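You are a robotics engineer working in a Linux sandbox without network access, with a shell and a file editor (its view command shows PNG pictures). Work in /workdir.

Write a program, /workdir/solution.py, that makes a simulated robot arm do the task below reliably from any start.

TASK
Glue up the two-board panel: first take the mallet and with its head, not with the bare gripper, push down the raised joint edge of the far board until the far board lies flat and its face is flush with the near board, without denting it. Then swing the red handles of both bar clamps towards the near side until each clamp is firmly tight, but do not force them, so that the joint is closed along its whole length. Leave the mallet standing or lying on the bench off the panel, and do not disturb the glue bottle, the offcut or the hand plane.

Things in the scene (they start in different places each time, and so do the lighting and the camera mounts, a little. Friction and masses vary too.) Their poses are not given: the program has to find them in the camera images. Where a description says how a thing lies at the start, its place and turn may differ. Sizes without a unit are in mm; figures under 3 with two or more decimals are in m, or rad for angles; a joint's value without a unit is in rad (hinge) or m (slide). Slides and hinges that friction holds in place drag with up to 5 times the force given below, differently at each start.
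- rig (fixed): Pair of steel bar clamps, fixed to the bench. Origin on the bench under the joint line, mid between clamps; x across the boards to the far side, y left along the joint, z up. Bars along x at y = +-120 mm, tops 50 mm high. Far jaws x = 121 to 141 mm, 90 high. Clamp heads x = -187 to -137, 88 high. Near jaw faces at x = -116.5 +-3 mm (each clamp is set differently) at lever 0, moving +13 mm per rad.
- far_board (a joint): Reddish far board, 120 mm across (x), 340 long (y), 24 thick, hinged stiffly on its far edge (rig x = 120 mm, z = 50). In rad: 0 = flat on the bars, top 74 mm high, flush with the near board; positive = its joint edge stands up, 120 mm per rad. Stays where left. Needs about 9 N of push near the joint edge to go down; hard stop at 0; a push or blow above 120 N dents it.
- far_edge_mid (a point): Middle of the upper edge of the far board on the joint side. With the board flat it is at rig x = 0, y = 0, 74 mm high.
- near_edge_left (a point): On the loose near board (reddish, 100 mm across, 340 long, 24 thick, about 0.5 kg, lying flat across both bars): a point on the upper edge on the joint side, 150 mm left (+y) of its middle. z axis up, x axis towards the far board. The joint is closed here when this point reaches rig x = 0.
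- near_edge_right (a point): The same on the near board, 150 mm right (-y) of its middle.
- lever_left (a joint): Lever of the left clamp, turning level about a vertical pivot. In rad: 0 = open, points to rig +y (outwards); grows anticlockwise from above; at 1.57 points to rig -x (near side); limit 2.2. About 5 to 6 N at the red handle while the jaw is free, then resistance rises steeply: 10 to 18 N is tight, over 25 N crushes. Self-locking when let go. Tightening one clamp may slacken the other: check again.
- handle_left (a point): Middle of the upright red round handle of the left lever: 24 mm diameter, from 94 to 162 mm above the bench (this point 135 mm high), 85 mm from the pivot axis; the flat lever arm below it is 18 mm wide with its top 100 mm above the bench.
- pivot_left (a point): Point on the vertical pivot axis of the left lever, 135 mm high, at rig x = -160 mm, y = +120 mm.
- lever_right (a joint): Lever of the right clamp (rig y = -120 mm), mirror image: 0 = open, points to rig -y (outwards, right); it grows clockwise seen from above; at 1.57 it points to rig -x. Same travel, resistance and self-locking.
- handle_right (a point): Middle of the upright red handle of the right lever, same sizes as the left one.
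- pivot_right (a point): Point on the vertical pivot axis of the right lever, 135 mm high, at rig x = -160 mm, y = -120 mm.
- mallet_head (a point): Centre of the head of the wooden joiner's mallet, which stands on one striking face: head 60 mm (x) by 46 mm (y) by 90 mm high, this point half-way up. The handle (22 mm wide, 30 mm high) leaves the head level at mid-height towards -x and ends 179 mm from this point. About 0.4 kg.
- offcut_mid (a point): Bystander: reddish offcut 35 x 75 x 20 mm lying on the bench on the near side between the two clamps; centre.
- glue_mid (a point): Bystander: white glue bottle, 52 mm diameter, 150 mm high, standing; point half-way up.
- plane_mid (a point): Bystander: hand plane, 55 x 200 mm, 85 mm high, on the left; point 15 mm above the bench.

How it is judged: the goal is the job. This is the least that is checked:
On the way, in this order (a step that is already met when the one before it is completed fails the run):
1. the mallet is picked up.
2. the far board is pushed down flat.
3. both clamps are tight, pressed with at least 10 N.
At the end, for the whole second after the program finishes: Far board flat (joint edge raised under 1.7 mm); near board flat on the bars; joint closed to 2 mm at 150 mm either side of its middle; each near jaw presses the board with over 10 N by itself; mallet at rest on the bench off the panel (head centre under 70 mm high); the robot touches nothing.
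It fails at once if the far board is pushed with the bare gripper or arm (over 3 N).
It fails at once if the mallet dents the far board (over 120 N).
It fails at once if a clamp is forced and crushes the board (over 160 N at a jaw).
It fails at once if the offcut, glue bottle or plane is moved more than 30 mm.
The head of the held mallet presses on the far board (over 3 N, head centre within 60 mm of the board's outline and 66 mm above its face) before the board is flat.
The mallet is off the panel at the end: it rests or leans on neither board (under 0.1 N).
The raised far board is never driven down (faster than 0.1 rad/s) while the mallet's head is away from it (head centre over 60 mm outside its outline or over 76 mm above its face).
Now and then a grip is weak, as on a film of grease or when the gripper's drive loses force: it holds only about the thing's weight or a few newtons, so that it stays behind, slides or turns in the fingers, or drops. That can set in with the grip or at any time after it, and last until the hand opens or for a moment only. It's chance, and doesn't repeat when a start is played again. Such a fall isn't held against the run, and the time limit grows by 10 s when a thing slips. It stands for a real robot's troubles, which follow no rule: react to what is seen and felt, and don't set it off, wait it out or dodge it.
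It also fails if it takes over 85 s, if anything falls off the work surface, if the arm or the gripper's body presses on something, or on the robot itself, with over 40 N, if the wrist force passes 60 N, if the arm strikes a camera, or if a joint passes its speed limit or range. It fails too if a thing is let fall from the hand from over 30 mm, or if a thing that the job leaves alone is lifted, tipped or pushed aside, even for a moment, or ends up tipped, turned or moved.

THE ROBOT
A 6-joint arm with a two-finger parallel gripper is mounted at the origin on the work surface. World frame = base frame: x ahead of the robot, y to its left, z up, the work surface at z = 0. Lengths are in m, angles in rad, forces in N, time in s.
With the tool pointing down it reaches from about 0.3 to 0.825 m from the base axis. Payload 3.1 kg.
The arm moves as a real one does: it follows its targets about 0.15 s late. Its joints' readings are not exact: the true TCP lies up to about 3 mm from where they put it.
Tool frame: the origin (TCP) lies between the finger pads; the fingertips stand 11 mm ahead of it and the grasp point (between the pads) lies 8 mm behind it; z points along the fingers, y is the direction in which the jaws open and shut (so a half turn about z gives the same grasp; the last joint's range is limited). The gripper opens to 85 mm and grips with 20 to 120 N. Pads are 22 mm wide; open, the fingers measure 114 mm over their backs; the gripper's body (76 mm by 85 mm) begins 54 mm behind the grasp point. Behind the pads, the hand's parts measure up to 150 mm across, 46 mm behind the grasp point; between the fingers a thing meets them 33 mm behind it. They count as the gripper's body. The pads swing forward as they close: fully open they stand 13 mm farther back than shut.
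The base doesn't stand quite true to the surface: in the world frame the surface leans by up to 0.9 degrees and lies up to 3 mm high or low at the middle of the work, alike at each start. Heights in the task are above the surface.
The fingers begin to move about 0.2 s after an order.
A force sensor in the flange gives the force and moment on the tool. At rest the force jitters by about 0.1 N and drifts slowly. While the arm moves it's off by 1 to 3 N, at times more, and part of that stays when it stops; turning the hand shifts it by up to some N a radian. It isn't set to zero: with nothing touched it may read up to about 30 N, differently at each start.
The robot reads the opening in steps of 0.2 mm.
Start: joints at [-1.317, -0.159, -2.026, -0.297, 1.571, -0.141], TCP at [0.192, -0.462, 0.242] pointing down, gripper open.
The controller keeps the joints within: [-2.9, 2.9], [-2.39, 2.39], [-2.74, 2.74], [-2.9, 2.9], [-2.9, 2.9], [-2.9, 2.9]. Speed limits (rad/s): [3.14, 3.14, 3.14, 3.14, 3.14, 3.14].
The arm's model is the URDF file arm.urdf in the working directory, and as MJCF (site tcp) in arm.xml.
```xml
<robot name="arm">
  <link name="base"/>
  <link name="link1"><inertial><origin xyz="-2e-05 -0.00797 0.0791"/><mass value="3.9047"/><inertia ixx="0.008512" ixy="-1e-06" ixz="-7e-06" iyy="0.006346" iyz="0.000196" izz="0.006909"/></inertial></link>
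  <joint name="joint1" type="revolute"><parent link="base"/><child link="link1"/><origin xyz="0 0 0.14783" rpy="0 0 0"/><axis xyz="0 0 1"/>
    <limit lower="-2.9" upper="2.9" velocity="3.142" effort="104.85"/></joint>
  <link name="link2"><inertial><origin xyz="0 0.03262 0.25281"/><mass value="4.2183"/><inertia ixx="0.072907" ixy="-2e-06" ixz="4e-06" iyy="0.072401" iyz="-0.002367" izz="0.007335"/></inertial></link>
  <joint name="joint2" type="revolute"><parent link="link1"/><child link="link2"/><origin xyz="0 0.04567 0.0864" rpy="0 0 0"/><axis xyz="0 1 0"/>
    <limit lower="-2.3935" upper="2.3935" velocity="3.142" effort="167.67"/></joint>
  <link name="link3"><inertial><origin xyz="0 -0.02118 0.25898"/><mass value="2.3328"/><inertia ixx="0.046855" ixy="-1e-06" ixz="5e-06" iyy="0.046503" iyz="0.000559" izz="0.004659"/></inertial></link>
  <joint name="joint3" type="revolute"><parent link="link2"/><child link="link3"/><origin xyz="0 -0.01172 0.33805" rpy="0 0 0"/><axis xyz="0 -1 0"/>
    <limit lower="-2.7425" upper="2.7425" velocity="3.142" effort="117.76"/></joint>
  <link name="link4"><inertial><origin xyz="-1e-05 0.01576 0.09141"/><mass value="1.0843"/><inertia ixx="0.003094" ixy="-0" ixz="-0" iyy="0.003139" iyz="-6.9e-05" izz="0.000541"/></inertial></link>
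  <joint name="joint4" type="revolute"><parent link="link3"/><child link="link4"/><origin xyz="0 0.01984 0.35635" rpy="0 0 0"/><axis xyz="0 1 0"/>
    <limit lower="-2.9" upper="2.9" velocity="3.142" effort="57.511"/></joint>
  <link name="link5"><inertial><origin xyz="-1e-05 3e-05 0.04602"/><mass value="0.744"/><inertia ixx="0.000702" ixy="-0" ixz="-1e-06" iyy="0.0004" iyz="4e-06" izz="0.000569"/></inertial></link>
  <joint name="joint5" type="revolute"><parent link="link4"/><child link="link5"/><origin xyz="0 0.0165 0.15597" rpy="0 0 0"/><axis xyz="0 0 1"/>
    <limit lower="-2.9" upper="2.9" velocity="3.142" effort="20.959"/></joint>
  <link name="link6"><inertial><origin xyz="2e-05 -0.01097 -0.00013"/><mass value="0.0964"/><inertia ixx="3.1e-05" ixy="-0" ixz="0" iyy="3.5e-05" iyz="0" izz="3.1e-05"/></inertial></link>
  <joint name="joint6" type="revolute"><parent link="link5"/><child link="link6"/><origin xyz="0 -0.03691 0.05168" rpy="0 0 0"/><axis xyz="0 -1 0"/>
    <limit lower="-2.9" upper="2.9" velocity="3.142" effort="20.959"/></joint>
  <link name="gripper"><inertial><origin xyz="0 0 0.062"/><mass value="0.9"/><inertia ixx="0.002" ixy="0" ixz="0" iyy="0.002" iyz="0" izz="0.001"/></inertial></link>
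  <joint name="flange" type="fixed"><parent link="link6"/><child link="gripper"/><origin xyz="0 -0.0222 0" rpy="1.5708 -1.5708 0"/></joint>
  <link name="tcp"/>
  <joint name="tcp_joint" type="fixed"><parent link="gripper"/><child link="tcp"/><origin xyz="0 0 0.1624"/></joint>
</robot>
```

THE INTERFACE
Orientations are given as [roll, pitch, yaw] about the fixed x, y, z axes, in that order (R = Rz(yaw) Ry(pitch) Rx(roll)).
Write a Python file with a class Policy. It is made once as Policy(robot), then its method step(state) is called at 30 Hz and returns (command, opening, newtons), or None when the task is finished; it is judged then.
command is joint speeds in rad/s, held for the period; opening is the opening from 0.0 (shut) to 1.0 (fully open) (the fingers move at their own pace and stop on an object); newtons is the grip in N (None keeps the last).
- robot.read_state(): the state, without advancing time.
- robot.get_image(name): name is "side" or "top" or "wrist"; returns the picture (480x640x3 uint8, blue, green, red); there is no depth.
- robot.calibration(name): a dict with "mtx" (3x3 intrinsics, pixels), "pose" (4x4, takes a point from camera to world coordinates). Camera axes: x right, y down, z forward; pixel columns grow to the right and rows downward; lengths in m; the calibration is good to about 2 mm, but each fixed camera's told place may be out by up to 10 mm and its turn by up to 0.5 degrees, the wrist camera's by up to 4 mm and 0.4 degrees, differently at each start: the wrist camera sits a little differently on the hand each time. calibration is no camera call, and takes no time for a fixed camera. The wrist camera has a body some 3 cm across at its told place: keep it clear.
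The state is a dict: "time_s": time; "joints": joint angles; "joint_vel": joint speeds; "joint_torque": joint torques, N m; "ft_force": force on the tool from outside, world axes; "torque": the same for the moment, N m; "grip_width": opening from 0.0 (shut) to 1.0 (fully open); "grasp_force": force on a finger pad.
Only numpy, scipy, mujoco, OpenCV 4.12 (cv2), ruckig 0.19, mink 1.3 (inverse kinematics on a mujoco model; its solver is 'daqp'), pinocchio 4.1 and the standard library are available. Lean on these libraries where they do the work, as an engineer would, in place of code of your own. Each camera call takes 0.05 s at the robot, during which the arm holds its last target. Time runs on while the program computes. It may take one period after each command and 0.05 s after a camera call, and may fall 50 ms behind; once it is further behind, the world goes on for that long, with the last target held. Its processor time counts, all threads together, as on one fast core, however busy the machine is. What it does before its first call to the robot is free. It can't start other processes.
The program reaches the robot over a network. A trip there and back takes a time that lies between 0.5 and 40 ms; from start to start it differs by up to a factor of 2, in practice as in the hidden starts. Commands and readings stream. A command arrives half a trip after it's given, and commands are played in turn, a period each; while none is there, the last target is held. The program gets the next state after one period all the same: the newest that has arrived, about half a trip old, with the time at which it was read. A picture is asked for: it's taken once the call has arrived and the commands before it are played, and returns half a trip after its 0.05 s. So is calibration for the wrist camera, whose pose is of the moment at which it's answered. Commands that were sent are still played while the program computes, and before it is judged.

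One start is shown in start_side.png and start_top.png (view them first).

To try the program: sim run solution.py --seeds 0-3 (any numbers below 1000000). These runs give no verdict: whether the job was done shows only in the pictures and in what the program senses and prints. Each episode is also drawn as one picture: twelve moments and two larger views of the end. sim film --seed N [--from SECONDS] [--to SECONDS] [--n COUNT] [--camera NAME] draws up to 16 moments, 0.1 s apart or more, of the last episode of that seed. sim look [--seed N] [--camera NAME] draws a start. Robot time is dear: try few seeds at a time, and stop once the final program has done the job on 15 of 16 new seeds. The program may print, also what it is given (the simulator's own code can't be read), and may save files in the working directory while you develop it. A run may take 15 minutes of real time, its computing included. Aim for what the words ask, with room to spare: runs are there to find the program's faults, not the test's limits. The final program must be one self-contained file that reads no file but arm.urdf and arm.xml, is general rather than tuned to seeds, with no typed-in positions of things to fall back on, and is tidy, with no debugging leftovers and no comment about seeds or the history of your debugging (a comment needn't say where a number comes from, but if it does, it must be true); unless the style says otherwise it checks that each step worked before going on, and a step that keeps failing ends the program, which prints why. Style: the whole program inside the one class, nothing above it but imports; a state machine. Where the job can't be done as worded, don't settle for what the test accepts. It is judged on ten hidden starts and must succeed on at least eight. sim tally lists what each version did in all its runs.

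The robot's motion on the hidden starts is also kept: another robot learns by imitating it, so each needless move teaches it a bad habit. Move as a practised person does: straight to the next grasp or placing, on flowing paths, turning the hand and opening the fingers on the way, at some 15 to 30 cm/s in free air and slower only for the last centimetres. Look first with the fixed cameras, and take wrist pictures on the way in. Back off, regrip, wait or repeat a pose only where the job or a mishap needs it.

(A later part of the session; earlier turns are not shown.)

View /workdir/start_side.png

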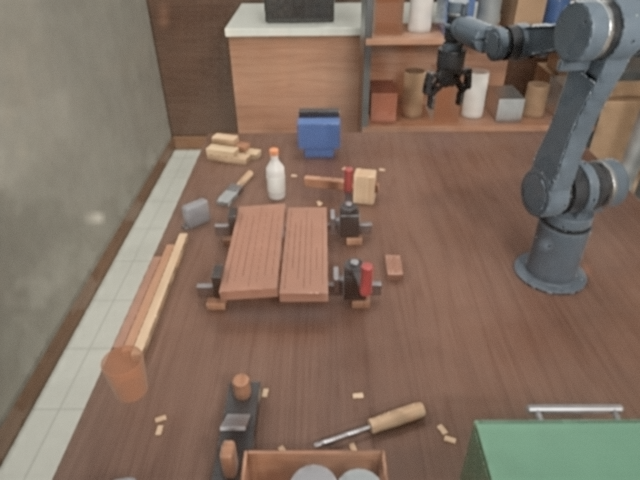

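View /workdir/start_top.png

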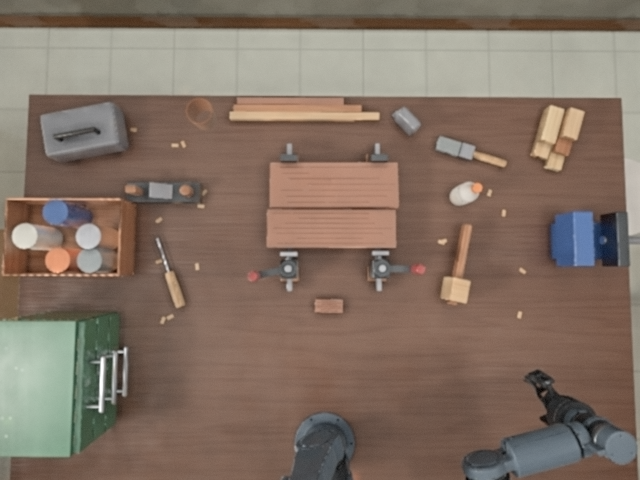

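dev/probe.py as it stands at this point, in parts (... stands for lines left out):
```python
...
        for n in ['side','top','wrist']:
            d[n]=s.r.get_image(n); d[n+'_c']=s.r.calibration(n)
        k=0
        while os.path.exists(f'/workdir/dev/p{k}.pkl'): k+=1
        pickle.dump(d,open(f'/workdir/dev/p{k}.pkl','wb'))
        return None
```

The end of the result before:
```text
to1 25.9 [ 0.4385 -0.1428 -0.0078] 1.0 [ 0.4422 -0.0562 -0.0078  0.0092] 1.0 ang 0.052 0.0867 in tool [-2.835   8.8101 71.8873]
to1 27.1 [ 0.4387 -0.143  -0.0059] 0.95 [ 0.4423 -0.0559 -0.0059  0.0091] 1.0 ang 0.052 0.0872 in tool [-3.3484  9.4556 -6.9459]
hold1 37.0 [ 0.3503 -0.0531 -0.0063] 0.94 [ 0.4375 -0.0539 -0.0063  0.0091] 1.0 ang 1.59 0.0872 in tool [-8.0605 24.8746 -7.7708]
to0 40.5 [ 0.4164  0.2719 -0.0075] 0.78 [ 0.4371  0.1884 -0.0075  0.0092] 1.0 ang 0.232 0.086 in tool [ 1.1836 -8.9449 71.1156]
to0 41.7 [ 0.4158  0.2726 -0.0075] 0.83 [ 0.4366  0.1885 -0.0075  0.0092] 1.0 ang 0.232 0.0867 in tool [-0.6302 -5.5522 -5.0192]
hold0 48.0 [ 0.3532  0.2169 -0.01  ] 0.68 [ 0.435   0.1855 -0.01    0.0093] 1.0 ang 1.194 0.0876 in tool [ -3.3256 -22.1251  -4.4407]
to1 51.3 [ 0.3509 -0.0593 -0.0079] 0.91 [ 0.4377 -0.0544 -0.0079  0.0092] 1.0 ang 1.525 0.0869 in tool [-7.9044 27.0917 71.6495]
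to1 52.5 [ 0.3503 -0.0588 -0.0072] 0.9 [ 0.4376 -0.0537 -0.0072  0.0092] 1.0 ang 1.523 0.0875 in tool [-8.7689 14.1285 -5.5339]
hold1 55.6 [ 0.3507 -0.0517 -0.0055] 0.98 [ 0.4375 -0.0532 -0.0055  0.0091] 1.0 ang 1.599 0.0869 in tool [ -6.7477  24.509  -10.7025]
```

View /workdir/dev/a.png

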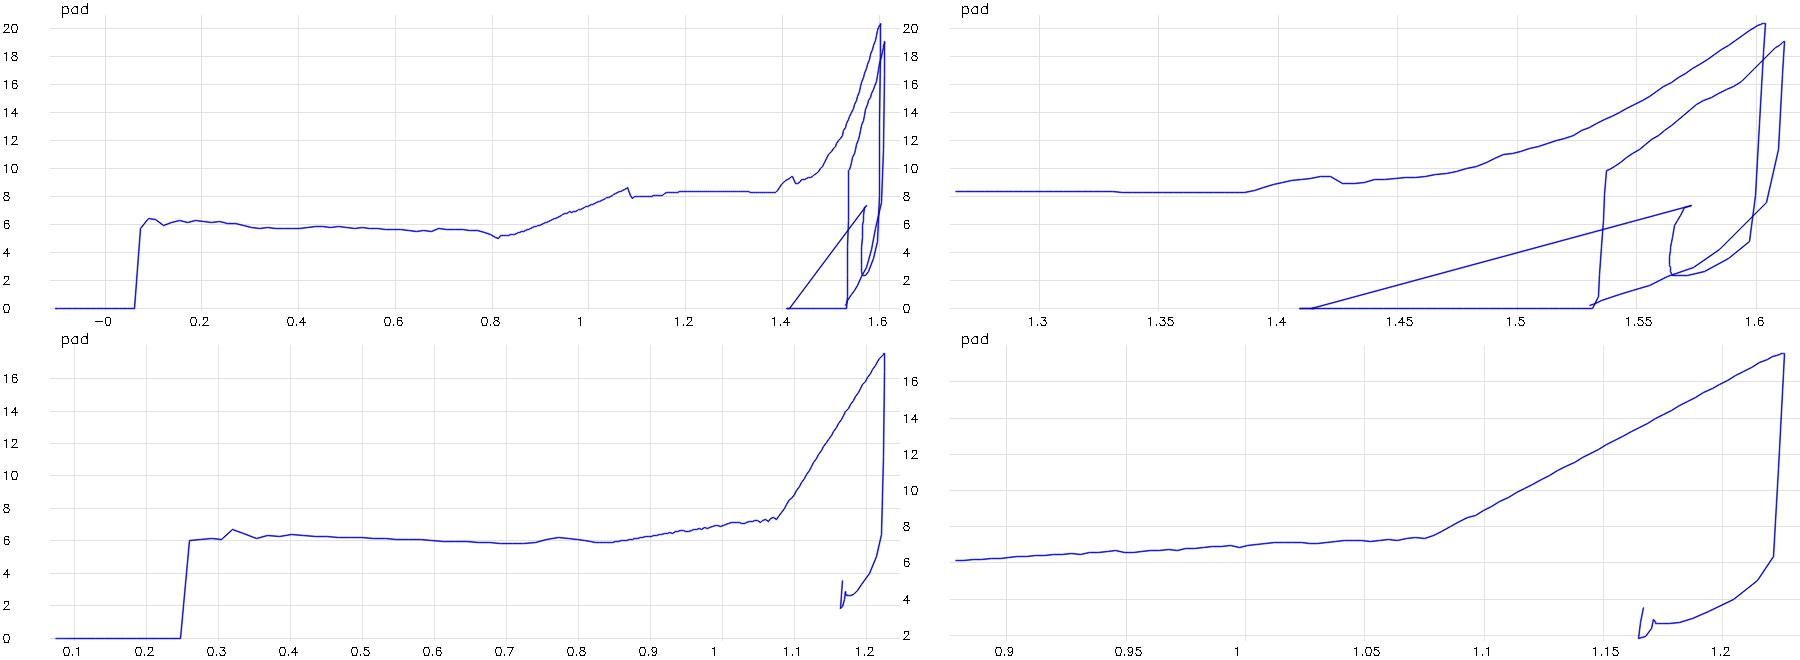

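```bash
cd /workdir; cat > dev/m5.py <<'E'
import pickle,sys,numpy as np
L,P=pickle.load(open(f'dev/e0.pkl','rb'))
A=lambda k:np.array([l[k] for l in L]);t=A('time_s');F=A('ft_force');T=A('T');M=A('torque')
for a,b in(((4.6,5.4),(7.0,7.8)),((23.3,24.2),(21.0,22.4))):
    m0=(t>a[0])&(t<a[1]);m1=(t>b[0])&(t<b[1]);R=T[m1][0,:3,:3]
    f=R.T@(F[m1].mean(0)-F[m0].mean(0));m=R.T@(M[m1].mean(0)-M[m0].mean(0));print(f,m,-m[1]/f[2])
E
python3 dev/m5.py
cat > solution.py <<'E'
import itertools

import cv2
import mink
import mujoco
import numpy as np
import ruckig
from scipy.spatial.transform import Rotation


class Policy:
    """Glue up a two-board panel: push the far board flat with the mallet, then tighten both clamps.

    A state machine. Each state is a generator that yields once per control period and returns the
    name of the next state, or None to end the program:

        survey -> reach -> grip -> carry -> press -> put_down -> (approach -> tighten) x 3 -> finish

    A mallet that shifts in the fingers leads to regrip, one that leaves them to search.
    A hand pose is [x, y, z, yaw, tilt about x, tilt about y], with the tool pointing down at no tilt.
    """

    DT = 1 / 30
    START_JOINTS = (-1.317, -0.159, -2.026, -0.297, 1.571, -0.141)
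    JOINT_SPEED = 2.6
    SPEED = 0.23
    TURN_RADIUS = 0.115  # a turn of the hand is timed as an arc of this radius
    STROKE = 0.085
    GRIP_FORCE = 100.0
    TRIES = 5

    HEAD = np.array([0.030, 0.023, 0.045])  # half sizes
    BALANCE = 0.010  # the head is gripped this far towards the handle, to hang level
    GRIP_DEPTH = 0.016  # TCP below the top of the head
    BOARD_TOP = 0.074
    FLAT = 0.02  # rad; the least board angle that the side camera tells from flat
    PRESS_LIMIT = 50.0

    PIVOT = np.array([-0.160, 0.120])
    LEVER = 0.085
    CAP_Z = 0.112
    HANDLE_TOP = 0.162
    HANDLE_RADIUS = 0.012
    LEVER_OPENING = 0.066
    FREE_ANGLE = 0.9  # no jaw can close the joint below this lever angle
    TIGHT = 8.0  # N at the handle on top of the lever's free drag
    LEFT, RIGHT = 1, -1

    # Weights of blue, green and red that make a thing stand out from what is around it.
    YELLOW = (-1.0, 1.45, -0.45)
    WOOD = (-1.0, 1.15, 0.0)
    BOARD = (-0.5, 0.0, 0.7)
    RED = (1.0, -2.0, 1.0)
    BLUE = (1.0, 0.0, 0.0)
    WARM = (-1.0, 0.0, 1.0)

    # The hand as upright columns: x, y (yaw frame), radius, and bottom above the TCP.
    HAND = np.array([[0.0, 0.0, 0.030, -0.010], [0.0, 0.044, 0.016, -0.010], [0.0, -0.044, 0.016, -0.010],
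                     [0.0, 0.056, 0.021, 0.025], [0.0, -0.056, 0.021, 0.025], [0.077, 0.021, 0.025, 0.105]])

    def __init__(self, robot):
        self.robot = robot
        self.model = mujoco.MjModel.from_xml_path('arm.xml')
        self.data = mujoco.MjData(self.model)
        self.arm = mink.Configuration(self.model, np.array(self.START_JOINTS))
        self.tcp_task = mink.FrameTask('tcp', 'site', position_cost=1.0, orientation_cost=1.0)
        self.limits = [mink.ConfigurationLimit(self.model)]
        self.home = self._pose_of(self._kinematics(self.START_JOINTS))
        self.pose = self.home.copy()
        self.plan = np.zeros((0, 6))  # pose increments still to be played, one per period
        self.opening = 1.0
        self.forces = []
        self.tries = {}
        self.bench = 0.0
        self.flat = False
        self.aligned = False
        self.dropped = False
        self.side = self.RIGHT
        self.drag = {}
        self.states = {
            'survey': self._survey, 'reach': self._reach, 'grip': self._grip, 'carry': self._carry,
            'press': self._press, 'put_down': self._put_down, 'regrip': self._regrip, 'search': self._search,
            'approach': self._approach, 'tighten': self._tighten, 'finish': self._finish, 'abort': self._abort}
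        self._enter('survey')

    def step(self, state):
        self.now = state
        self.tool = self._kinematics(state['joints'])
        self.forces = self.forces[-8:] + [state['ft_force']]
        while True:
            try:
                next(self.running)
                return self._joint_speeds(), self.opening, self.GRIP_FORCE
            except StopIteration as ended:
                if ended.value is None:
                    return None
                self._enter(ended.value)

    def _enter(self, name):
        self.state = name
        self.running = self.states[name]()

    def _fail(self, reason):
        self.reason = reason
        return 'abort'

    def _retry(self, name, trouble):
        """Go to state name after a mishap, unless that mishap keeps happening."""
        self.tries[trouble] = self.tries.get(trouble, 0) + 1
        if self.tries[trouble] >= self.TRIES:
            return self._fail(f'{trouble} ({self.TRIES} times)')
        print(f"{self.now['time_s']:.1f} s: {trouble}; next: {name}")
        return name

    # ---------------------------------------------------------------- states

    def _survey(self):
        """Find the rig, the mallet and the bystanders with the fixed cameras."""
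        self.cameras = {name: dict(self.robot.calibration(name)) for name in ('top', 'side', 'wrist')}
        self.cameras['wrist']['pose'] = np.linalg.inv(self.tool) @ self.cameras['wrist']['pose']
        top = self._picture('top')
        self.mallet = self._find_mallet(top, [0.0])
        if not self._find_rig(top) or self.mallet is None:
            yield
            return self._retry('survey', 'cannot see the clamps or the mallet')
        self._find_bystanders(top)
        self._find_boards(self._picture('side'))
        return 'reach'

    def _reach(self):
        """Bring the open hand down over the head, correcting the aim by a wrist picture on the way."""
        self.opening = 1.0
        self._choose_grasp()
        goal = self._grasp_pose()
        if self.dropped:
            self._travel(goal + (0, 0, 0.15, 0, 0, 0), 0.0, 0.0)
            yield from self._arrive()
            mallet = self._settled_mallet([self._picture('wrist')], self.mallet)
            if mallet is None:
                return self._retry('search', 'cannot make out how the mallet lies')
            self.mallet, self.dropped = mallet, False
            return 'reach'
        self._travel(goal, 0.0, 0.08)
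        while self._remaining() > 0.03:
            yield
        wrist = self._picture('wrist')
        mallet, found = self._fit_mallet([wrist], self._centre_on(wrist, self.mallet), 0.006, 0.04 if self.aligned else 1e-3)
        if found < 0.4:
            return self._retry('search', 'the wrist camera does not see the mallet')
        if not self.aligned:
            self._align_scene(mallet[:3, 3] - self.mallet[:3, 3])
        self.mallet = mallet
        self._shift(self._grasp_pose() - goal)
        return 'grip'

    def _grip(self):
        """Close on the head and check the width and the force of the grip."""
        while len(self.plan) > 2:
            yield
        self.opening = 0.0
        for _ in range(36):
            yield
            if self.now['grasp_force'] > 0.6 * self.GRIP_FORCE:
                break
        self.held = np.linalg.inv(self._frame(self._grasp_pose())) @ self.mallet
        if abs(self._width() - self.grasp_width) > 0.006 or self.now['grasp_force'] < 0.3 * self.GRIP_FORCE:
            return self._retry('regrip', 'no firm grip on the mallet')
        return 'put_down' if self.flat else 'carry'

    def _carry(self):
        """Carry the mallet over the joint, so that its face covers the raised edge."""
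        goal = np.r_[self.pose[:4], 0.0, 0.0]
        head = self._mallet_parts(self._frame(goal) @ self.held)[0] - goal[:3]
        overhang = -np.min(head[:, :2] @ self._unit(self.rig_yaw))
        goal[:2] = self._from_rig((max(0.012, overhang - 0.018), -0.07))
        goal[2] = self.bench + self.BOARD_TOP + 0.120 * self.board_angle + 0.012 - head[:, 2].min()
        self._draw_clear()
        self._travel(goal, 0.035, 0.008, loaded=True)
        if not (yield from self._hold_while(lambda: self._remaining() > 0.02)):
            return self._lost()
        slid, turned = self._check_hold()
        if not (yield from self._hold_while(lambda: len(self.plan) > 5)):
            return self._lost()
        if slid > 0.008 or turned > 0.08:
            if not (yield from self._lower(self.bench + self.BOARD_TOP)):
                return self._lost()
            return self._retry('regrip', 'the mallet shifted in the fingers')
        return 'press'

    def _press(self):
        """Push down until the force rises well over what kept the board moving, then look at it from the side."""
        zero = np.median(self.forces, axis=0)[2]
        flat_z = self.bench + self.BOARD_TOP + self._head_drop()
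        check_z, limit, touch_z, speed = flat_z - 0.006, self.PRESS_LIMIT, None, 0.0
        heights, sliding = [], []
        while True:
            push, z = np.mean(self.forces[-2:], axis=0)[2] - zero, self.tool[2, 3]
            heights.append(z)
            if push < 3.0:
                touch_z = None
            elif touch_z is None:
                touch_z = z
            elif touch_z - z > 0.002 and heights[-3:][0] - z > 0.0003:
                sliding.append(push)
                limit = min(self.PRESS_LIMIT, max(20.0, np.median(sliding[-8:]) + 12.0))
            if push > limit:
                break
            if z < check_z:
                check_z -= 0.004
                if self._check_hold()[0] > 0.004:
                    return self._retry('regrip', 'the mallet slid while pressing')
                if z < flat_z - 0.02:
                    return self._retry('carry', 'the mallet did not meet the board')
            wanted = 0.03 if touch_z is None else np.clip(0.001 * (limit + 3.0 - push), 0.003, 0.02)
            speed = min(wanted, speed + 0.005)
            self.pose[2] -= speed * self.DT
            if not self._holding():
                return self._lost()
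            yield
        self.pose[2] = self.tool[2, 3] - 0.5 * (self.tool[2, 3] - self.pose[2])
        self.board_angle = self._measure_board(self._picture('side'))
        if self.board_angle > self.FLAT:
            return self._retry('regrip', 'the far board is still raised')
        self.flat, self.board_angle = True, 0.0
        return 'put_down'

    def _put_down(self):
        """Stand the mallet on the nearest free piece of bench and let go."""
        spot = self._free_spot()
        if spot is None:
            return self._fail('there is no free place for the mallet')
        self._draw_clear()
        self._travel(np.r_[spot, self.bench + self._head_drop() + 0.012, self.pose[3], 0, 0], 0.025, 0.02, loaded=True)
        if not (yield from self._hold_while(lambda: self._remaining() > 0.02)):
            return self._lost()
        before = self._head_drop()
        self._check_hold()
        self._shift(np.array([0, 0, self._head_drop() - before, 0, 0, 0]))
        if not ((yield from self._hold_while(lambda: len(self.plan) > 5)) and (yield from self._lower(self.bench))):
            return self._lost()
        yield from self._let_go()
        return 'approach' if self._is_put_away() else self._retry('search', 'the mallet is not clear of the rig')

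    def _regrip(self):
        """Let go of a supported mallet, see how it stands now, and take it afresh."""
        yield from self._halt()
        self.pose[:3] = self.tool[:3, 3]
        if self._holding():
            yield from self._let_go()
        self.opening = 1.0
        self._shift(np.array([0, 0, self.mallet[2, 3] + 0.10 - self.pose[2], 0, 0, 0]))
        yield from self._arrive()
        wrist = self._picture('wrist')
        mallet, found = self._fit_mallet([wrist], self._centre_on(wrist, self.mallet), 0.01, 0.15)
        if found < 0.55:
            return self._retry('search', 'the mallet is not where it was left')
        self.mallet = mallet
        if self.flat and self._is_put_away():
            return 'approach'
        self._choose_grasp()
        self._travel(self._grasp_pose(), 0.0, 0.035)
        return 'grip'

    def _search(self):
        """Find a fallen mallet with the top camera, drawing the arm out of its view."""
        yield from self._halt()
        self.opening = 1.0
        self._travel(np.r_[self.home[:3], self.pose[3], 0, 0], 0.05, 0.0)
        for tick in itertools.count(1):
            yield
            if tick % 15 and len(self.plan):
                continue
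            mallet = self._find_mallet(self._picture('top'), [0.0, np.pi / 2])
            if mallet is not None:
                break
            if not len(self.plan):
                return self._retry('search', 'cannot find the mallet')
        yield from self._halt()
        self.mallet, self.dropped = mallet, self.aligned
        return 'approach' if self.flat and self._is_put_away() else 'reach'

    def _approach(self):
        """Lower the open fingers around a red handle, one pad just behind it."""
        side = self.side
        self.opening = self.LEVER_OPENING / self.STROKE
        goal = self._lever_pose(side, self.angle[side] - 0.11)
        self._travel(goal, 0.04, 0.04)
        while self._remaining() > 0.02:
            yield
        if not self._refine_lever(self._picture('wrist'), side):
            yield from self._halt()
            return self._retry('approach', 'the wrist camera does not see the red handle')
        self._shift(self._lever_pose(side, self.angle[side] - 0.11) - goal)
        zero = np.median(self.forces, axis=0)[2]
        while len(self.plan) > 2:
            if self.now['ft_force'][2] - zero > 12.0:
                yield from self._halt()
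                return self._retry('approach', 'a finger landed on the red handle')
            yield
        return 'tighten'

    def _tighten(self):
        """Swing the lever with one pad until the force at the handle is TIGHT over its free drag."""
        side = self.side
        start = self.angle[side]
        zero = np.median(self.forces, axis=0)[:2]
        lead, rate, give, free = start - 0.11, 0.0, 0.0, []
        again = side in self.drag
        while True:
            angle = self._felt_angle(side)
            outward = self._lever_direction(side, angle)
            forward = side * np.array([-outward[1], outward[0]])
            force = np.mean(self.forces[-2:], axis=0)[:2] - zero
            # grasp_force is the mean of the two pads, and only one of them touches.
            push = max(2 * self.now['grasp_force'], -force @ forward - 5.0)
            if not again and push > 2.0 and start + 0.1 < angle < self.FREE_ANGLE:
                free.append(push)
                self.drag[side] = np.median(free)
            target = self.drag.get(side, 30.0) + self.TIGHT
            if push > target or angle > 2.1:
                break
            wanted = 1.0 if lead < self.FREE_ANGLE else np.clip(0.055 * (target + 1.0 - push), 0.08, 0.5)
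            rate += np.clip(wanted - rate, -0.15, 0.1)
            # The hand gives way along the lever, so that the pad pushes without rubbing.
            rub = force @ outward if push > 2.0 else 0.0
            yielding = np.clip(give + 0.0015 * (rub - np.clip(rub, -1.5, 1.5)) * self.DT, -0.006, 0.006)
            self.pose += self._lever_pose(side, lead + rate * self.DT, yielding) - self._lever_pose(side, lead, give)
            lead, give = lead + rate * self.DT, yielding
            yield
        self.angle[side] = angle - 0.04
        self._shift(self._lever_pose(side, angle - 0.14, give) - self._lever_pose(side, lead, give))
        while len(self.plan) > 4:
            yield
        if not self.FREE_ANGLE < angle <= 2.1:
            return self._retry('approach', 'a lever did not come tight where the joint closes')
        self.side = -side
        if not again:
            return 'approach'
        # A clamp that needed much more turning may in turn have slackened the other.
        return self._retry('approach', 'a clamp had slackened') if angle - start > 0.22 else 'finish'

    def _finish(self):
        self._shift(np.array([0, 0, 0.05, 0, 0, 0]))
        yield from self._arrive()
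        print('done: the far board is flat and both clamps are tight')

    def _abort(self):
        yield from self._halt()
        print('giving up:', self.reason)

    # ---------------------------------------------------------------- holding the mallet

    def _width(self):
        return self.now['grip_width'] * self.STROKE

    def _holding(self):
        return self.now['grasp_force'] > 0.2 and self._width() > self.grasp_width - 0.010

    def _hold_while(self, condition):
        """Let the plan play while the condition lasts; False as soon as the mallet has left the fingers."""
        missing = 0
        while condition():
            missing = 0 if self._holding() else missing + 1
            if missing == 2:
                return False
            yield
        return True

    def _lost(self):
        self.opening = 1.0
        left_behind = np.linalg.norm(self.tool[:3, 3] - self.mallet[:3, 3]) < 0.12
        return self._retry('regrip' if left_behind else 'search', 'the mallet slipped out of the fingers')

    def _check_hold(self):
        """Measure the mallet in the hand; returns how far it has slid and turned since the last time."""
        view = dict(self.cameras['wrist'], image=self.robot.get_image('wrist'))
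        spread = (0.01, 0.003, 0.015, 0.02, 0.2, 0.02)
        held, found = self._fit_pose([view], self.held, spread, (0.015, 0.008, 0.004, 0.003))
        if found < 0.3:
            return np.inf, np.inf
        slid = np.linalg.norm((held - self.held)[[0, 2], 3])
        turned = Rotation.from_matrix(held[:3, :3] @ self.held[:3, :3].T).magnitude()
        if slid > 0.004 or turned > 0.05:
            self.held = held
        return slid, turned

    def _head_drop(self):
        """How far the head reaches below the TCP."""
        return self._mallet_parts(self.held)[0][:, 2].max()

    def _lower(self, surface):
        """Lower the held mallet until something carries it; False if it falls out first."""
        zero, speed = np.median(self.forces, axis=0)[2], 0.0
        lowest = surface + self._head_drop() - 0.015
        while np.mean(self.forces[-2:], axis=0)[2] - zero < 5.0 and self.tool[2, 3] > lowest:
            if not self._holding():
                return False
            speed = min(0.03, speed + 0.005)
            self.pose[2] -= speed * self.DT
            yield
        self.plan = self.plan[:0]
        self.pose[2] = self.tool[2, 3] - 0.001
        return True

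    def _let_go(self):
        self.mallet = self.tool @ self.held
        self.opening = min(1.0, (self.grasp_width + 0.022) / self.STROKE)
        for _ in range(30):
            if self._width() > self.grasp_width + 0.008:
                break
            yield

    def _grasp_pose(self):
        pose = self._pose_of(self.mallet @ self.grasp)
        if np.linalg.norm(pose[4:]) < 0.06:
            pose[4:] = 0.0
        return pose

    def _choose_grasp(self):
        """Pick the grasp of the head from above that has room for the hand and needs the least turning."""
        up = self.mallet[2, :3]
        if abs(up[2]) > abs(up[1]):
            up = np.array([0.0, 0.0, np.sign(up[2])])
            centre = up * (self.HEAD[2] - self.GRIP_DEPTH)
            options = [(centre - (self.BALANCE, 0, 0), 1, 0.0), (centre, 0, 2.5)]
        else:
            up = np.array([0.0, np.sign(up[1]), 0.0])
            options = [(up * (self.HEAD[1] - self.GRIP_DEPTH) + (0, 0, end), 0, 0.0) for end in (-0.032, 0.032)]
        choices = []
        for (point, axis, dislike), sign in itertools.product(options, (1, -1)):
            jaws = sign * np.eye(3)[axis]
            grasp = np.eye(4)
            grasp[:3] = np.c_[np.cross(up, jaws), jaws, -up, point]
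            pose = self._pose_of(self.mallet @ grasp)
            crowded = max(0.0, self._floor(pose[None], self.HAND, 0.004)[0] - pose[2])
            turning = abs(pose[3] - self.pose[3]) + abs(pose[3] - self.rig_yaw - np.pi / 2)
            out_of_range = abs(pose[3] - np.arctan2(pose[1], pose[0])) > 2.7 or pose[3] < -2.2
            choices.append((dislike + 300 * crowded + 0.5 * turning + 50 * out_of_range, grasp, 2 * self.HEAD[axis]))
        _, self.grasp, self.grasp_width = min(choices, key=lambda choice: choice[0])

    def _mallet_columns(self, frame):
        """The mallet at frame as upright columns: x, y, radius, bottom."""
        head = self._mallet_parts(frame)[0]
        handle = frame[:3, 3] - np.linspace(0.045, 0.170, 6)[:, None] * frame[:3, 0]
        return np.vstack([np.c_[head[:, :2], np.full(8, 0.004), np.full(8, head[:, 2].min())],
                          np.r_[frame[:2, 3], 0.028, head[:, 2].min()],
                          np.c_[handle[:, :2], np.full(6, 0.014), handle[:, 2] - 0.015]])

    def _load(self):
        return self._mallet_columns(self._frame(np.zeros(6)) @ self.held)

    def _draw_clear(self):
        """If the handle lies under a lever, draw the mallet out lengthwise before it is lifted."""
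        back = (self.tool @ self.held)[:2, 0]
        poses = self.pose + np.linspace(0, 0.09, 10)[:, None] * np.r_[back, 0, 0, 0, 0]
        load = self._load()
        caught = self._floor(poses, load, 0.006) - self.pose[2] - load[:, 3].min() > self.pose[2] * 0 + 0.2
        if caught[0] and not caught.all():
            self._shift(np.array([0, 0, 0.010, 0, 0, 0]))
            self._shift(poses[np.argmin(caught)] - self.pose, delay=5)

    def _free_spot(self):
        """The hand's place for putting down that is least out of the way to the right lever."""
        grid = self._from_rig(np.mgrid[-0.35:0.10:0.015, -0.60:-0.20:0.015].reshape(2, -1).T)
        poses = np.c_[grid, np.tile((self.bench + self._head_drop(), self.pose[3], 0, 0), (len(grid), 1))]
        load = self._load()
        points = self._column_places(poses, load)
        top = self.cameras['top']
        room = self._sample(self.room, self._project(top, np.dstack([points, np.full(points.shape[:2], 0.02)])))
        free = ((np.min(room - load[:, 2], axis=1) > 0.02)
                & (self._floor(poses, load, 0.035) < poses[:, 2])
                & (self._floor(poses, self.HAND, 0.025) < poses[:, 2])
                & (np.linalg.norm(points - self.pivot[self.RIGHT], axis=2).min(axis=1) > self.LEVER + 0.045)
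                & (np.linalg.norm(grid, axis=1) > 0.33))
        detour = np.linalg.norm(grid - self.pose[:2], axis=1) + np.linalg.norm(grid - self._handle(self.RIGHT), axis=1)
        return grid[free][np.argmin(detour[free])] if free.any() else None

    def _is_put_away(self):
        """Whether the mallet rests on the bench, off the rig and out of the levers' way."""
        columns = self._mallet_columns(self.mallet)
        sweep = min(np.linalg.norm(columns[:9, :2] - pivot, axis=1).min() for pivot in self.pivot.values())
        return (self.mallet[2, 3] - self.bench < 0.06 and sweep > self.LEVER + 0.022
                and self._floor(np.zeros((1, 6)), columns, 0.008, lowest=0.04)[0] == -np.inf)

    # ---------------------------------------------------------------- the rig

    def _from_rig(self, points):
        c, s = self._unit(self.rig_yaw)
        return np.asarray(points) @ np.array([[c, s], [-s, c]]) + self.rig

    def _lever_direction(self, side, angle):
        return self._unit(self.rig_yaw + side * (np.pi / 2 + angle))

    def _lever_angle(self, side, point):
        offset = point - self.pivot[side]
        return np.arctan2(offset @ self._lever_direction(side, np.pi / 2), offset @ self._lever_direction(side, 0.0))

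    def _handle(self, side):
        return self.pivot[side] + self.LEVER * self._lever_direction(side, self.angle[side])

    def _lever_pose(self, side, angle, give=0.0):
        """The hand with its camera over the pivot and its rear pad against the handle at this lever angle."""
        place = (self.pivot[side] + (self.LEVER + give) * self._lever_direction(side, angle)
                 + (self.LEVER_OPENING / 2 - self.HANDLE_RADIUS) * self._lever_direction(side, angle + np.pi / 2))
        return np.r_[place, self.handle_top[side] - 0.020, self.rig_yaw + side * (angle - np.pi / 2), 0, 0]

    def _felt_angle(self, side):
        """The angle of a lever whose handle touches the rear pad."""
        return self._lever_angle(side, self.tool[:2, 3] - side * (self._width() / 2 - self.HANDLE_RADIUS) * self.tool[:2, 1])

    def _align_scene(self, error):
        """Carry the first wrist fix of the mallet over to all that the top camera has placed."""
        self.cameras['top']['pose'] = self._moved(self.cameras['top']['pose'], np.r_[error, 0, 0, 0])
        self.rig = self.rig + error[:2]
        self.pivot = {side: pivot + error[:2] for side, pivot in self.pivot.items()}
        self.bottles = self.bottles + error[:2]
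        self.bench = error[2]
        self.handle_top = {side: self.HANDLE_TOP + self.bench for side in self.pivot}
        self.aligned = True

    def _obstacles(self):
        """Rounded rectangles: centre, yaw, half sizes, corner radius, height."""
        boxes = [((0.005, 0.0), (0.117, 0.175), self.BOARD_TOP + 0.120 * self.board_angle),
                 ((-0.27, 0.0), (0.12, 0.11), 0.02)]  # the panel, and the bench between the clamps with the offcut
        things = [(bottle, 0.0, (0, 0), 0.04, 0.165) for bottle in self.bottles]
        for side, pivot in self.pivot.items():
            y = side * self.PIVOT[1]
            boxes += [((-0.02, y), (0.205, 0.012), 0.05), ((0.131, y), (0.012, 0.025), 0.09), ((-0.15, y), (0.04, 0.027), self.CAP_Z)]
            handle = self._handle(side)
            things += [((pivot + handle) / 2, self.rig_yaw + side * (np.pi / 2 + self.angle[side]), (self.LEVER / 2, 0), 0.01, 0.10),
                       (handle, 0.0, (0, 0), self.HANDLE_RADIUS, self.HANDLE_TOP)]
        return things + [(self._from_rig(centre), self.rig_yaw, half, 0.0, height) for centre, half, height in boxes]

    def _column_places(self, poses, columns):
        c, s = self._unit(poses[:, 3:4])
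        return poses[:, None, :2] + np.dstack([c * columns[:, 0] - s * columns[:, 1], s * columns[:, 0] + c * columns[:, 1]])

    def _floor(self, poses, columns, margin, lowest=0.0):
        """For each pose, the least TCP height at which the columns pass over all obstacles within the margin."""
        points = self._column_places(poses, columns)
        floor = np.full(len(poses), -np.inf)
        for centre, yaw, half, radius, height in self._obstacles():
            if height >= lowest:
                c, s = self._unit(yaw)
                outside = np.maximum(np.abs((points - centre) @ np.array([[c, -s], [s, c]])) - half, 0.0)
                near = np.linalg.norm(outside, axis=2) < radius + columns[:, 2] + margin
                floor = np.maximum(floor, np.where(near, self.bench + height + margin - columns[:, 3], -np.inf).max(axis=1))
        return floor

    # ---------------------------------------------------------------- motion

    @staticmethod
    def _unit(angle):
        return np.array([np.cos(angle), np.sin(angle)])

    @staticmethod
    def _moved(frame, change):
        """The frame shifted by change[:3] and turned about its origin by the rotation vector change[3:]."""
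        moved = frame.copy()
        moved[:3, :3] = cv2.Rodrigues(change[3:])[0] @ frame[:3, :3]
        moved[:3, 3] += change[:3]
        return moved

    def _frame(self, pose):
        c, s = self._unit(pose[3])
        down = np.array([[c, s, 0, 0], [s, -c, 0, 0], [0, 0, -1, 0], [0, 0, 0, 1.0]])
        return self._moved(down, np.r_[pose[:3], pose[4:], 0.0])

    @staticmethod
    def _pose_of(frame):
        tilt = Rotation.align_vectors(frame[:3, 2], (0, 0, -1))[0]
        ahead = tilt.inv().apply(frame[:3, 0])
        return np.r_[frame[:3, 3], np.arctan2(ahead[1], ahead[0]), tilt.as_rotvec()[:2]]

    def _kinematics(self, joints):
        self.data.qpos[:] = joints
        mujoco.mj_kinematics(self.model, self.data)
        site = self.data.site('tcp')
        frame = np.eye(4)
        frame[:3] = np.c_[site.xmat.reshape(3, 3), site.xpos]
        return frame

    def _joint_speeds(self):
        if len(self.plan):
            self.pose, self.plan = self.pose + self.plan[0], self.plan[1:]
        self.tcp_task.set_target(mink.SE3.from_matrix(self._frame(self.pose)))
        before = self.arm.q
        for _ in range(2):
            self.arm.integrate_inplace(mink.solve_ik(self.arm, [self.tcp_task], self.DT, 'daqp', 1e-6, limits=self.limits), self.DT)
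        speeds = (self.arm.q - before) / self.DT
        speeds /= max(1.0, np.abs(speeds).max() / self.JOINT_SPEED)
        self.arm.update(before + speeds * self.DT)
        return speeds

    def _profile(self, length, speed):
        """Shares of a jerk-limited move, from 0 to 1, one per period."""
        length = max(length, 1e-5)
        request = ruckig.InputParameter(1)
        request.target_position = [length]
        request.max_velocity, request.max_acceleration, request.max_jerk = [speed], [0.9], [6.0]
        move = ruckig.Trajectory(1)
        ruckig.Ruckig(1).calculate(request, move)
        times = np.linspace(0, move.duration, int(move.duration / self.DT) + 2)
        return np.array([move.at_time(t)[0][0] for t in times]) / length

    def _length(self, change):
        return max(np.linalg.norm(change[:3]), self.TURN_RADIUS * abs(change[3]), 0.3 * np.linalg.norm(change[4:]))

    def _overlay(self, path, delay):
        """Add a path to the plan, starting after delay periods; overlapping moves blend."""
        end = delay + len(path) - 1
        self.plan = np.vstack([self.plan, np.zeros((max(0, end - len(self.plan)), 6))])
        self.plan[delay:end] += np.diff(path, axis=0)

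    def _shift(self, change, delay=0):
        self._overlay(self._profile(self._length(change), self.SPEED)[:, None] * change, delay)

    def _travel(self, goal, lift, drop, loaded=False):
        """Plan an arc to goal over or around the obstacles, leaving and arriving upright by lift and drop."""
        start = self.pose + self.plan.sum(axis=0)
        columns = np.vstack([self.HAND, self._load()]) if loaded else self.HAND
        change = (goal - start) * (1, 1, 0, 1, 1, 1)
        routes = []
        for bow in (0.0, 0.1, -0.1, 0.2, -0.2):
            length = self._length(change * np.r_[[1 + 3 * bow ** 2] * 2, np.ones(4)])
            share = self._profile(length, self.SPEED)
            path = start + share[:, None] * change
            path[:, :2] += bow * np.sin(np.pi * share)[:, None] * (-change[1], change[0])
            floor = self._floor(path, columns, 0.02)
            under_way = np.minimum(share, 1 - share) * length > 0.004
            floor[~under_way] = -np.inf
            peak = max(floor.max(), start[2] + lift, goal[2] + drop)
            routes.append((length + 2 * peak + 0.05 * abs(bow), path, floor, peak, np.flatnonzero(under_way)))
        _, path, floor, peak, moving = min(routes, key=lambda route: route[0])
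        if len(moving):
            floor[moving[0]] = max(floor[moving[0]], start[2] + lift)
            floor[moving[-1]] = max(floor[moving[-1]], goal[2] + drop)
        rise = start[2] + (peak - start[2]) * self._profile(peak - start[2], 0.85 * self.SPEED)
        fall = goal[2] + (peak - goal[2]) * self._profile(peak - goal[2], 0.7 * self.SPEED)
        lead = max(0, np.max(np.searchsorted(rise, floor - 1e-6) - np.arange(len(floor))))
        trail = max(0, np.max(np.searchsorted(fall, floor[::-1] - 1e-6) - np.arange(len(floor))))
        delay, upright = max(0, len(self.plan) - 4), np.eye(6)[2]
        self._overlay(rise[:, None] * upright, delay)
        self._overlay(path, delay + lead)
        self._overlay(fall[::-1, None] * upright, delay + max(len(rise) - 3, lead + len(path) + trail - len(fall), 0))

    def _remaining(self):
        """Level distance that the plan has still to cover."""
        return self._length(np.abs(self.plan).sum(axis=0) * (1, 1, 0, 1, 1, 1))

    def _arrive(self):
        while len(self.plan):
            yield
        for _ in range(4):
            yield

    def _halt(self):
        self.plan = self.plan[:6] * np.linspace(0.85, 0.1, 6)[:len(self.plan), None]
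        while len(self.plan):
            yield

    # ---------------------------------------------------------------- finding things

    def _picture(self, name):
        """A view: the image with its camera's intrinsics and pose."""
        view = dict(self.cameras[name], image=self.robot.get_image(name))
        if name == 'wrist':
            after = self.robot.read_state()
            share = 1.0 - 0.05 / max(0.05, after['time_s'] - self.now['time_s'])  # taken as the call's 0.05 s began
            view['pose'] = self._kinematics(self.now['joints'] * (1 - share) + after['joints'] * share) @ view['pose']
        return view

    def _find_rig(self, top):
        """Place the rig by the two bright pivot caps, each a lever's length from a red handle."""
        handles = self._on_plane(top, self._blobs(self._channel(top, self.RED) > 55, 20), 0.150)
        blue = self._channel(top, self.BLUE)
        spot = cv2.GaussianBlur(blue, (0, 0), 1.3) - cv2.GaussianBlur(blue, (0, 0), 4.0)
        grey = cv2.blur(self._channel(top, self.WARM), (9, 9)) < 18
        peaks = np.argwhere((spot == cv2.dilate(spot, np.ones((5, 5)))) & (spot > 12) & grey)[:, ::-1]
        clamps = []
        for peak, cap in zip(peaks, self._on_plane(top, peaks, self.CAP_Z)):
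            for handle in handles[np.abs(np.linalg.norm(handles - cap, axis=1) - self.LEVER) < 0.008]:
                ring = self._project(top, self._cylinder(cap, 0.015, self.CAP_Z, self.CAP_Z))
                clamps.append((blue[peak[1], peak[0]] - np.percentile(self._sample(blue, ring[None]), 90), cap, handle))
        pairs = [(left, right) for left, right in itertools.permutations(clamps, 2)
                 if left[1][1] > right[1][1] and abs(np.linalg.norm(left[1] - right[1]) - 2 * self.PIVOT[1]) < 0.012]
        if not pairs:
            return False
        best = dict(zip((self.LEFT, self.RIGHT), max(pairs, key=lambda pair: min(pair[0][0], pair[1][0]))))
        self.pivot = {side: self._fit_cap(top, np.r_[cap, self.CAP_Z], 0.004)[0] for side, (_, cap, _) in best.items()}
        across = self.pivot[self.LEFT] - self.pivot[self.RIGHT]
        self.rig_yaw = np.arctan2(-across[0], across[1])
        self.rig = self.pivot[self.RIGHT] + across / 2 - self.PIVOT[0] * self._unit(self.rig_yaw)
        self.angle = {side: self._lever_angle(side, self._fit_handle(top, np.r_[handle, self.HANDLE_TOP], 1e-4)[0][:2])
                      for side, (_, _, handle) in best.items()}
        return True

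    def _fit_cap(self, view, guess, reach):
        return self._fit([view], self.BLUE, lambda p: [self._cylinder(p, 0.009, guess[2], guess[2])],
                         guess[:2], (0.01, 0.01), (reach, 0.004, 0.002))

    def _fit_handle(self, view, guess, height_spread):
        return self._fit([view], self.RED, lambda p: [self._cylinder(p[:2], self.HANDLE_RADIUS, p[2] - 0.061, p[2] - 0.001)],
                         guess, (0.02, 0.02, height_spread), (0.015, 0.008, 0.004, 0.003))

    def _refine_lever(self, wrist, side):
        """Correct a lever's pivot, angle and height from a wrist picture."""
        expected = self._handle(side)
        seen = self._on_plane(wrist, self._blobs(self._channel(wrist, self.RED) > 45, 300), self.handle_top[side] - 0.02)
        seen = seen[np.linalg.norm(seen - expected, axis=1) < 0.06]
        if not len(seen):
            return False
        handle, found = self._fit_handle(wrist, np.r_[seen[0], self.handle_top[side]], 0.004)
        if found < 0.4:
            return False
        pivot, found = self._fit_cap(wrist, np.r_[self.pivot[side], handle[2] - self.HANDLE_TOP + self.CAP_Z], 0.01)
        if found < 0.6 or abs(np.linalg.norm(handle[:2] - pivot) - self.LEVER) > 0.005:
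            pivot = self.pivot[side] + handle[:2] - expected
        self.pivot[side], self.handle_top[side] = pivot, handle[2]
        self.angle[side] = self._lever_angle(side, handle[:2])
        return True

    def _find_bystanders(self, top):
        """Place the white bottle, and map the distance to anything on the bench other than the mallet."""
        warm, green = self._channel(top, self.WARM), top['image'][..., 1]
        bench = np.median(green[120:360, 160:480])
        white = cv2.morphologyEx(np.uint8((green > bench + 55) & (warm < 40)), cv2.MORPH_OPEN, np.ones((9, 9)))
        self.bottles = self._on_plane(top, self._blobs(white, 120, 1200), 0.075)
        clutter = np.uint8((green > bench + 50) | (warm < 10))
        for part in self._mallet_parts(self.mallet):
            cv2.fillConvexPoly(clutter, cv2.convexHull(np.int32(np.round(self._project(top, part)))), 0)
        clutter = cv2.morphologyEx(clutter, cv2.MORPH_OPEN, np.ones((5, 5)))
        self.room = cv2.distanceTransform(1 - clutter, cv2.DIST_L2, 3) * top['pose'][2, 3] / top['mtx'][0, 0]

    def _boards(self, p):
        """Far and near board for: the far board's angle, the near board's x, y and yaw, and the rig's frame."""
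        far = self._box((-0.120, -0.170, 0), (0, 0.170, 0.024)) @ cv2.Rodrigues(np.array([0, p[0], 0]))[0].T + (0.120, 0, 0)
        near = self._box((-0.100, -0.170, 0), (0, 0.170, 0.024)) @ cv2.Rodrigues(np.array([0, 0, p[3]]))[0].T + (p[1], p[2], 0)
        turn = cv2.Rodrigues(p[7:])[0]
        return [board @ turn.T + p[4:7] for board in (far, near)]

    def _find_boards(self, side):
        guess = (0.08, -0.007, 0, 0, *self.rig, 0.05, 0, 0, self.rig_yaw)
        spread = (0.05, 0.004, 0.006, 0.015, 0.015, 0.015, 0.01, 0.015, 0.015, 0.015)
        self.boards = self._fit([side], self.BOARD, self._boards, guess, spread, (0.025, 0.015, 0.008, 0.004, 0.003))[0]
        self.board_angle = max(0.0, self.boards[0])

    def _measure_board(self, side):
        return self._fit([side], self.BOARD, lambda p: self._boards(np.r_[p, self.boards[1:]])[:1],
                         [0.02], [0.1], (0.015, 0.006, 0.003))[0][0]

    def _mallet_parts(self, frame):
        parts = self._box(-self.HEAD, self.HEAD), self._box((-0.179, -0.011, -0.015), (-0.030, 0.011, 0.015))
        return [part @ frame[:3, :3].T + frame[:3, 3] for part in parts]

    def _fit_pose(self, views, frame, spread, reaches):
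        change, found = self._fit(views, self.WOOD, lambda p: self._mallet_parts(self._moved(frame, p)), np.zeros(6), spread, reaches)
        return self._moved(frame, change), found

    def _fit_mallet(self, views, frame, height_spread, tilt_spread):
        spread = (0.02, 0.02, height_spread, tilt_spread, tilt_spread, 0.15)
        return self._fit_pose(views, frame, spread, (0.014, 0.009, 0.005, 0.004))

    def _find_mallet(self, top, rolls):
        """The mallet's frame: a thick yellow blob with a handle, standing (roll 0) or lying (roll pi / 2)."""
        yellow, wood = self._channel(top, self.YELLOW), self._channel(top, self.WOOD)
        thick = cv2.erode(cv2.blur(yellow, (3, 3)), cv2.getStructuringElement(cv2.MORPH_ELLIPSE, (11, 11)))
        yaws = np.linspace(-np.pi, np.pi, 120, endpoint=False)
        back = -self._unit(yaws).T[:, None]
        fits = []
        for pixel in self._blobs(thick > np.median(yellow[120:360, 160:480]) + 10, 3, 400):
            z = self.bench + self.HEAD[2]
            if self.aligned and np.all(np.abs(self._on_plane(top, pixel, 0.1)[0] - self.rig) < (0.13, 0.18)):
                z += self.BOARD_TOP
            head = self._on_plane(top, pixel, z)[0]
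            spine = head + back * np.linspace(0.055, 0.165, 12)[:, None]
            middle, left, right = (
                self._sample(wood, self._project(top, np.dstack([spine + back[..., ::-1] * (k, -k), np.full((120, 12), z)])))
                for k in (0, 0.026, -0.026))
            ridge = np.percentile(middle - np.maximum(left, right), 45, axis=1)
            for roll in rolls if ridge.max() > 5 else ():
                frame = np.eye(4)
                frame[:3, :3] = Rotation.from_euler('xz', (roll, yaws[ridge.argmax()])).as_matrix()
                frame[:3, 3] = (*head, z - 0.022 * np.sin(roll))
                fits.append(self._fit_mallet([top], frame, 1e-4, 0.1 if self.aligned else 1e-4))
        frame, found = max(fits, key=lambda fit: fit[1], default=(None, 0.0))
        return frame if found > 0.6 else None

    def _settled_mallet(self, views, frame):
        """The frame of a fallen mallet, which may stand, lie or lean: the best fit from several starts."""
        fits = []
        for roll, pitch, lift in itertools.product((0, 0.8, -0.8, np.pi / 2), (0, 0.35, -0.35), (0.0, 0.04)):
            turn = roll * frame[:3, 0] + pitch * np.cross((0, 0, 1), frame[:3, 0])
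            guess = self._centre_on(views[0], self._moved(frame, np.r_[0, 0, lift, turn]))
            fits.append(self._fit_mallet(views, guess, 0.03, 0.3))
        frame = max(fits, key=lambda fit: fit[1])[0]
        frame, found = self._fit_mallet(views, frame, 0.03, 0.3)
        return frame if found > 0.5 else None

    def _centre_on(self, view, frame):
        """The frame shifted level by up to 3 cm, to where the mallet's outline has the most contrast."""
        parts = self._mallet_parts(frame)
        first, second, share, normal = self._outline(view, parts)
        if len(first) < 10:
            return frame
        vertices = np.vstack(parts)
        shifts = np.c_[np.mgrid[-0.03:0.031:0.005, -0.03:0.031:0.005].reshape(2, -1).T, np.zeros(169)]
        spots = self._project(view, vertices[first] * (1 - share) + vertices[second] * share + shifts[:, None])
        wood = self._channel(view, self.WOOD)
        contrast = self._sample(wood, spots - 7 * normal) - self._sample(wood, spots + 7 * normal)
        return self._moved(frame, np.r_[shifts[np.clip(contrast, -15, 15).sum(axis=1).argmax()], 0, 0, 0])

    # ---------------------------------------------------------------- fitting outlines to pictures

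    @staticmethod
    def _box(low, high):
        return np.array(list(itertools.product(*zip(low, high))))

    def _cylinder(self, centre, radius, low, high):
        ring = centre + radius * self._unit(np.linspace(0, 2 * np.pi, 16, endpoint=False)).T
        return np.vstack([np.c_[ring, np.full(16, z)] for z in (low, high)])

    @staticmethod
    def _project(view, points):
        local = (points - view['pose'][:3, 3]) @ view['pose'][:3, :3] @ view['mtx'].T
        return local[..., :2] / local[..., 2:]

    @staticmethod
    def _on_plane(view, pixels, z):
        pixels = np.atleast_2d(pixels)
        rays = np.c_[pixels, np.ones(len(pixels))] @ np.linalg.inv(view['mtx']).T @ view['pose'][:3, :3].T
        eye = view['pose'][:3, 3]
        return (eye + rays * (z - eye[2]) / rays[:, 2:])[:, :2]

    @staticmethod
    def _channel(view, weights):
        if weights not in view:
            mixed = cv2.transform(view['image'].astype(np.float32), np.array([weights], np.float32))
            view[weights] = cv2.GaussianBlur(mixed, (5, 5), 0.8)
        return view[weights]

    @staticmethod
    def _sample(image, pixels):
        return cv2.remap(image, pixels.astype(np.float32), None, cv2.INTER_LINEAR, borderMode=cv2.BORDER_REPLICATE)

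    @staticmethod
    def _blobs(mask, least, most=np.inf):
        _, _, stats, centres = cv2.connectedComponentsWithStats(mask.astype(np.uint8))
        areas = stats[1:, cv2.CC_STAT_AREA]
        return centres[1:][(areas >= least) & (areas <= most)]

    def _outline(self, view, parts):
        """Points on the silhouette of convex parts, as blends of two vertices, with their outward normals."""
        pixels = self._project(view, np.vstack(parts))
        starts = np.cumsum([0] + [len(part) for part in parts])
        hulls = [a + cv2.convexHull(pixels[a:b].astype(np.float32), returnPoints=False).ravel()
                 for a, b in zip(starts, starts[1:])]
        first, second = np.concatenate(hulls), np.concatenate([np.roll(hull, -1) for hull in hulls])
        owner = np.repeat(np.arange(len(hulls)), [len(hull) for hull in hulls])
        along = pixels[second] - pixels[first]
        length = np.linalg.norm(along, axis=1) + 1e-6
        normal = np.c_[along[:, 1], -along[:, 0]] / length[:, None]
        count = np.maximum(1, np.round(160 * length / length.sum())).astype(int)
        edge = np.repeat(np.arange(len(first)), count)
        share = np.concatenate([(np.arange(n) + 0.5) / n for n in count])[:, None]
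        spots = pixels[first[edge]] + share * along[edge]
        beyond = spots @ normal.T - np.sum(pixels[first] * normal, axis=1)
        keep = np.all((spots > 3) & (spots < (636, 476)), axis=1)
        for k in range(len(hulls)):
            keep &= (owner[edge] == k) | (beyond[:, owner == k].max(axis=1) > 1.5)
        edge = edge[keep]
        return first[edge], second[edge], share[keep], normal[edge]

    def _fit(self, views, colour, model, guess, spread, reaches):
        """Fit model(parameters), a list of convex parts, to the edges of a colour channel.

        Each round seeks the edges within its reach of the outline and takes a robust least-squares step,
        held to the guess by its spread. Returns the parameters and the share of the outline that was found.
        """
        guess, spread = np.array(guess, float), np.array(spread, float)
        x, found = guess.copy(), 0.0
        for reach in reaches:
            parts = model(x)
            vertices = np.array([np.vstack(parts)] + [np.vstack(model(x + 1e-4 * e)) for e in np.eye(len(x))])
            rows, errors, weights = [], [], []
            for view in views:
                first, second, share, normal = self._outline(view, parts)
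                if len(first) < 10:
                    continue
                pixels = self._project(view, vertices)
                spots = pixels[:, first] * (1 - share) + pixels[:, second] * share
                span = max(3, int(reach * view['mtx'][0, 0] / np.linalg.norm(vertices[0].mean(axis=0) - view['pose'][:3, 3])))
                steps = np.arange(-span - 2, span + 3)
                profile = self._sample(self._channel(view, colour), spots[0][:, None] + steps[:, None] * normal[:, None])
                drop = profile[:, :-2] - profile[:, 2:]
                best = 1 + np.argmax(drop[:, 1:-1] * np.exp(-0.5 * (steps[2:-2] / span) ** 2), axis=1)
                before, peak, after = (drop[np.arange(len(best)), best + k] for k in (-1, 0, 1))
                fraction = np.clip(0.5 * (after - before) / np.maximum(2 * peak - before - after, 1e-3), -1, 1)
                rows.append(np.sum((spots[1:] - spots[0]) * normal, axis=2).T / 1e-4)
                errors.append(steps[1 + best] + fraction)
                weights.append(np.c_[np.clip(peak / 5.0, 0, 1) ** 2, np.full(len(peak), max(0.7, 0.25 * span))])
            if not rows:
                return x, 0.0
            rows, errors, (strength, tolerance) = np.vstack(rows), np.concatenate(errors), np.vstack(weights).T
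            step = np.zeros(len(x))
            for loosen in (3.0, 1.5, 1.0, 1.0):
                weight = strength / (1 + ((errors - rows @ step) / (loosen * tolerance)) ** 2) ** 2 / (2 * tolerance) ** 2
                step = np.linalg.solve(rows.T * weight @ rows + np.diag(spread ** -2),
                                       rows.T * weight @ errors + (guess - x) / spread ** 2)
            x = x + step
            found = np.mean((strength > 0.4) & (np.abs(errors - rows @ step) < 1.5 * tolerance))
        return x, found
E
python3 - <<'E'
s=open('/workdir/solution.py').read()
s=s.replace("""        load = self._load()
        caught = self._floor(poses, load, 0.006) - self.pose[2] - load[:, 3].min() > self.pose[2] * 0 + 0.2
""","""        caught = self._floor(poses, self._load(), 0.008, lowest=0.10) > self.pose[2] + 0.02
""")
open('/workdir/solution.py','w').write(s)
E
cat > dev/off.py <<'E'
import pickle,cv2,numpy as np,sys,time,glob
sys.path.insert(0,'.')
from solution import Policy
np.set_printoptions(precision=3,suppress=True,linewidth=190)
class Rb:
    def __init__(s,d):s.d=d
    def calibration(s,n):return s.d[n+'_c']
    def get_image(s,n):return s.d[n]
    def read_state(s):return s.d['st']
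out=[]
for k in range(12):
    d=pickle.load(open(f'dev/p{k}.pkl','rb'));p=Policy(Rb(d));t=time.process_time();p.step(d['st']);t=time.process_time()-t
    top=p._picture('top')
    print(k,p.state,round(t,3),'mal',p.mallet[:3,3],'ang',[round(a,2) for a in p.angle.values()],'bottle',[b for b in p.bottles if -.6<b[1]<0],'board',round(p.board_angle,3),'goal',p._grasp_pose()[3].round(2),p.grasp_width,len(p.plan))
    p._align_scene(np.zeros(3));p.plan=p.plan[:0];p.pose=p._grasp_pose();p.tool=p._frame(p.pose);p.held=np.linalg.inv(p.tool)@p.mallet
    p.now=dict(d['st'],grasp_force=100,grip_width=.54);t=time.process_time();next(p._carry());t=time.process_time()-t
    path=p.pose+np.cumsum(p.plan,0);p.pose=path[-1];p.plan=p.plan[:0];p.tool=p._frame(p.pose);t2=time.process_time();next(p._put_down());t2=time.process_time()-t2
    path2=p.pose+np.cumsum(p.plan,0);print('    carry',len(path),path[:,2].max().round(3),'put',len(path2),path2[:,2].max().round(3),round(t,3),round(t2,3),np.linalg.norm(np.diff(path[:,:3],axis=0),axis=1).max()*30)
    im=d['top'].copy();im[p.room==0]=im[p.room==0]//2+np.array([100,0,0],np.uint8)
    for pa,c in((path,(0,255,0)),(path2,(0,255,255))):cv2.polylines(im,[np.int32(p._project(top,np.c_[pa[:,:2],np.full(len(pa),.1)]))],False,c)
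    for part in p._mallet_parts(p._frame(path2[-1])@p.held):cv2.polylines(im,[cv2.convexHull(np.int32(p._project(top,part)))],True,(0,255,255))
    out.append(im[60:380,160:600])
cv2.imwrite('dev/a.png',np.vstack([np.hstack(out[i*4:i*4+4]) for i in range(3)]))
E
python3 dev/off.py
```

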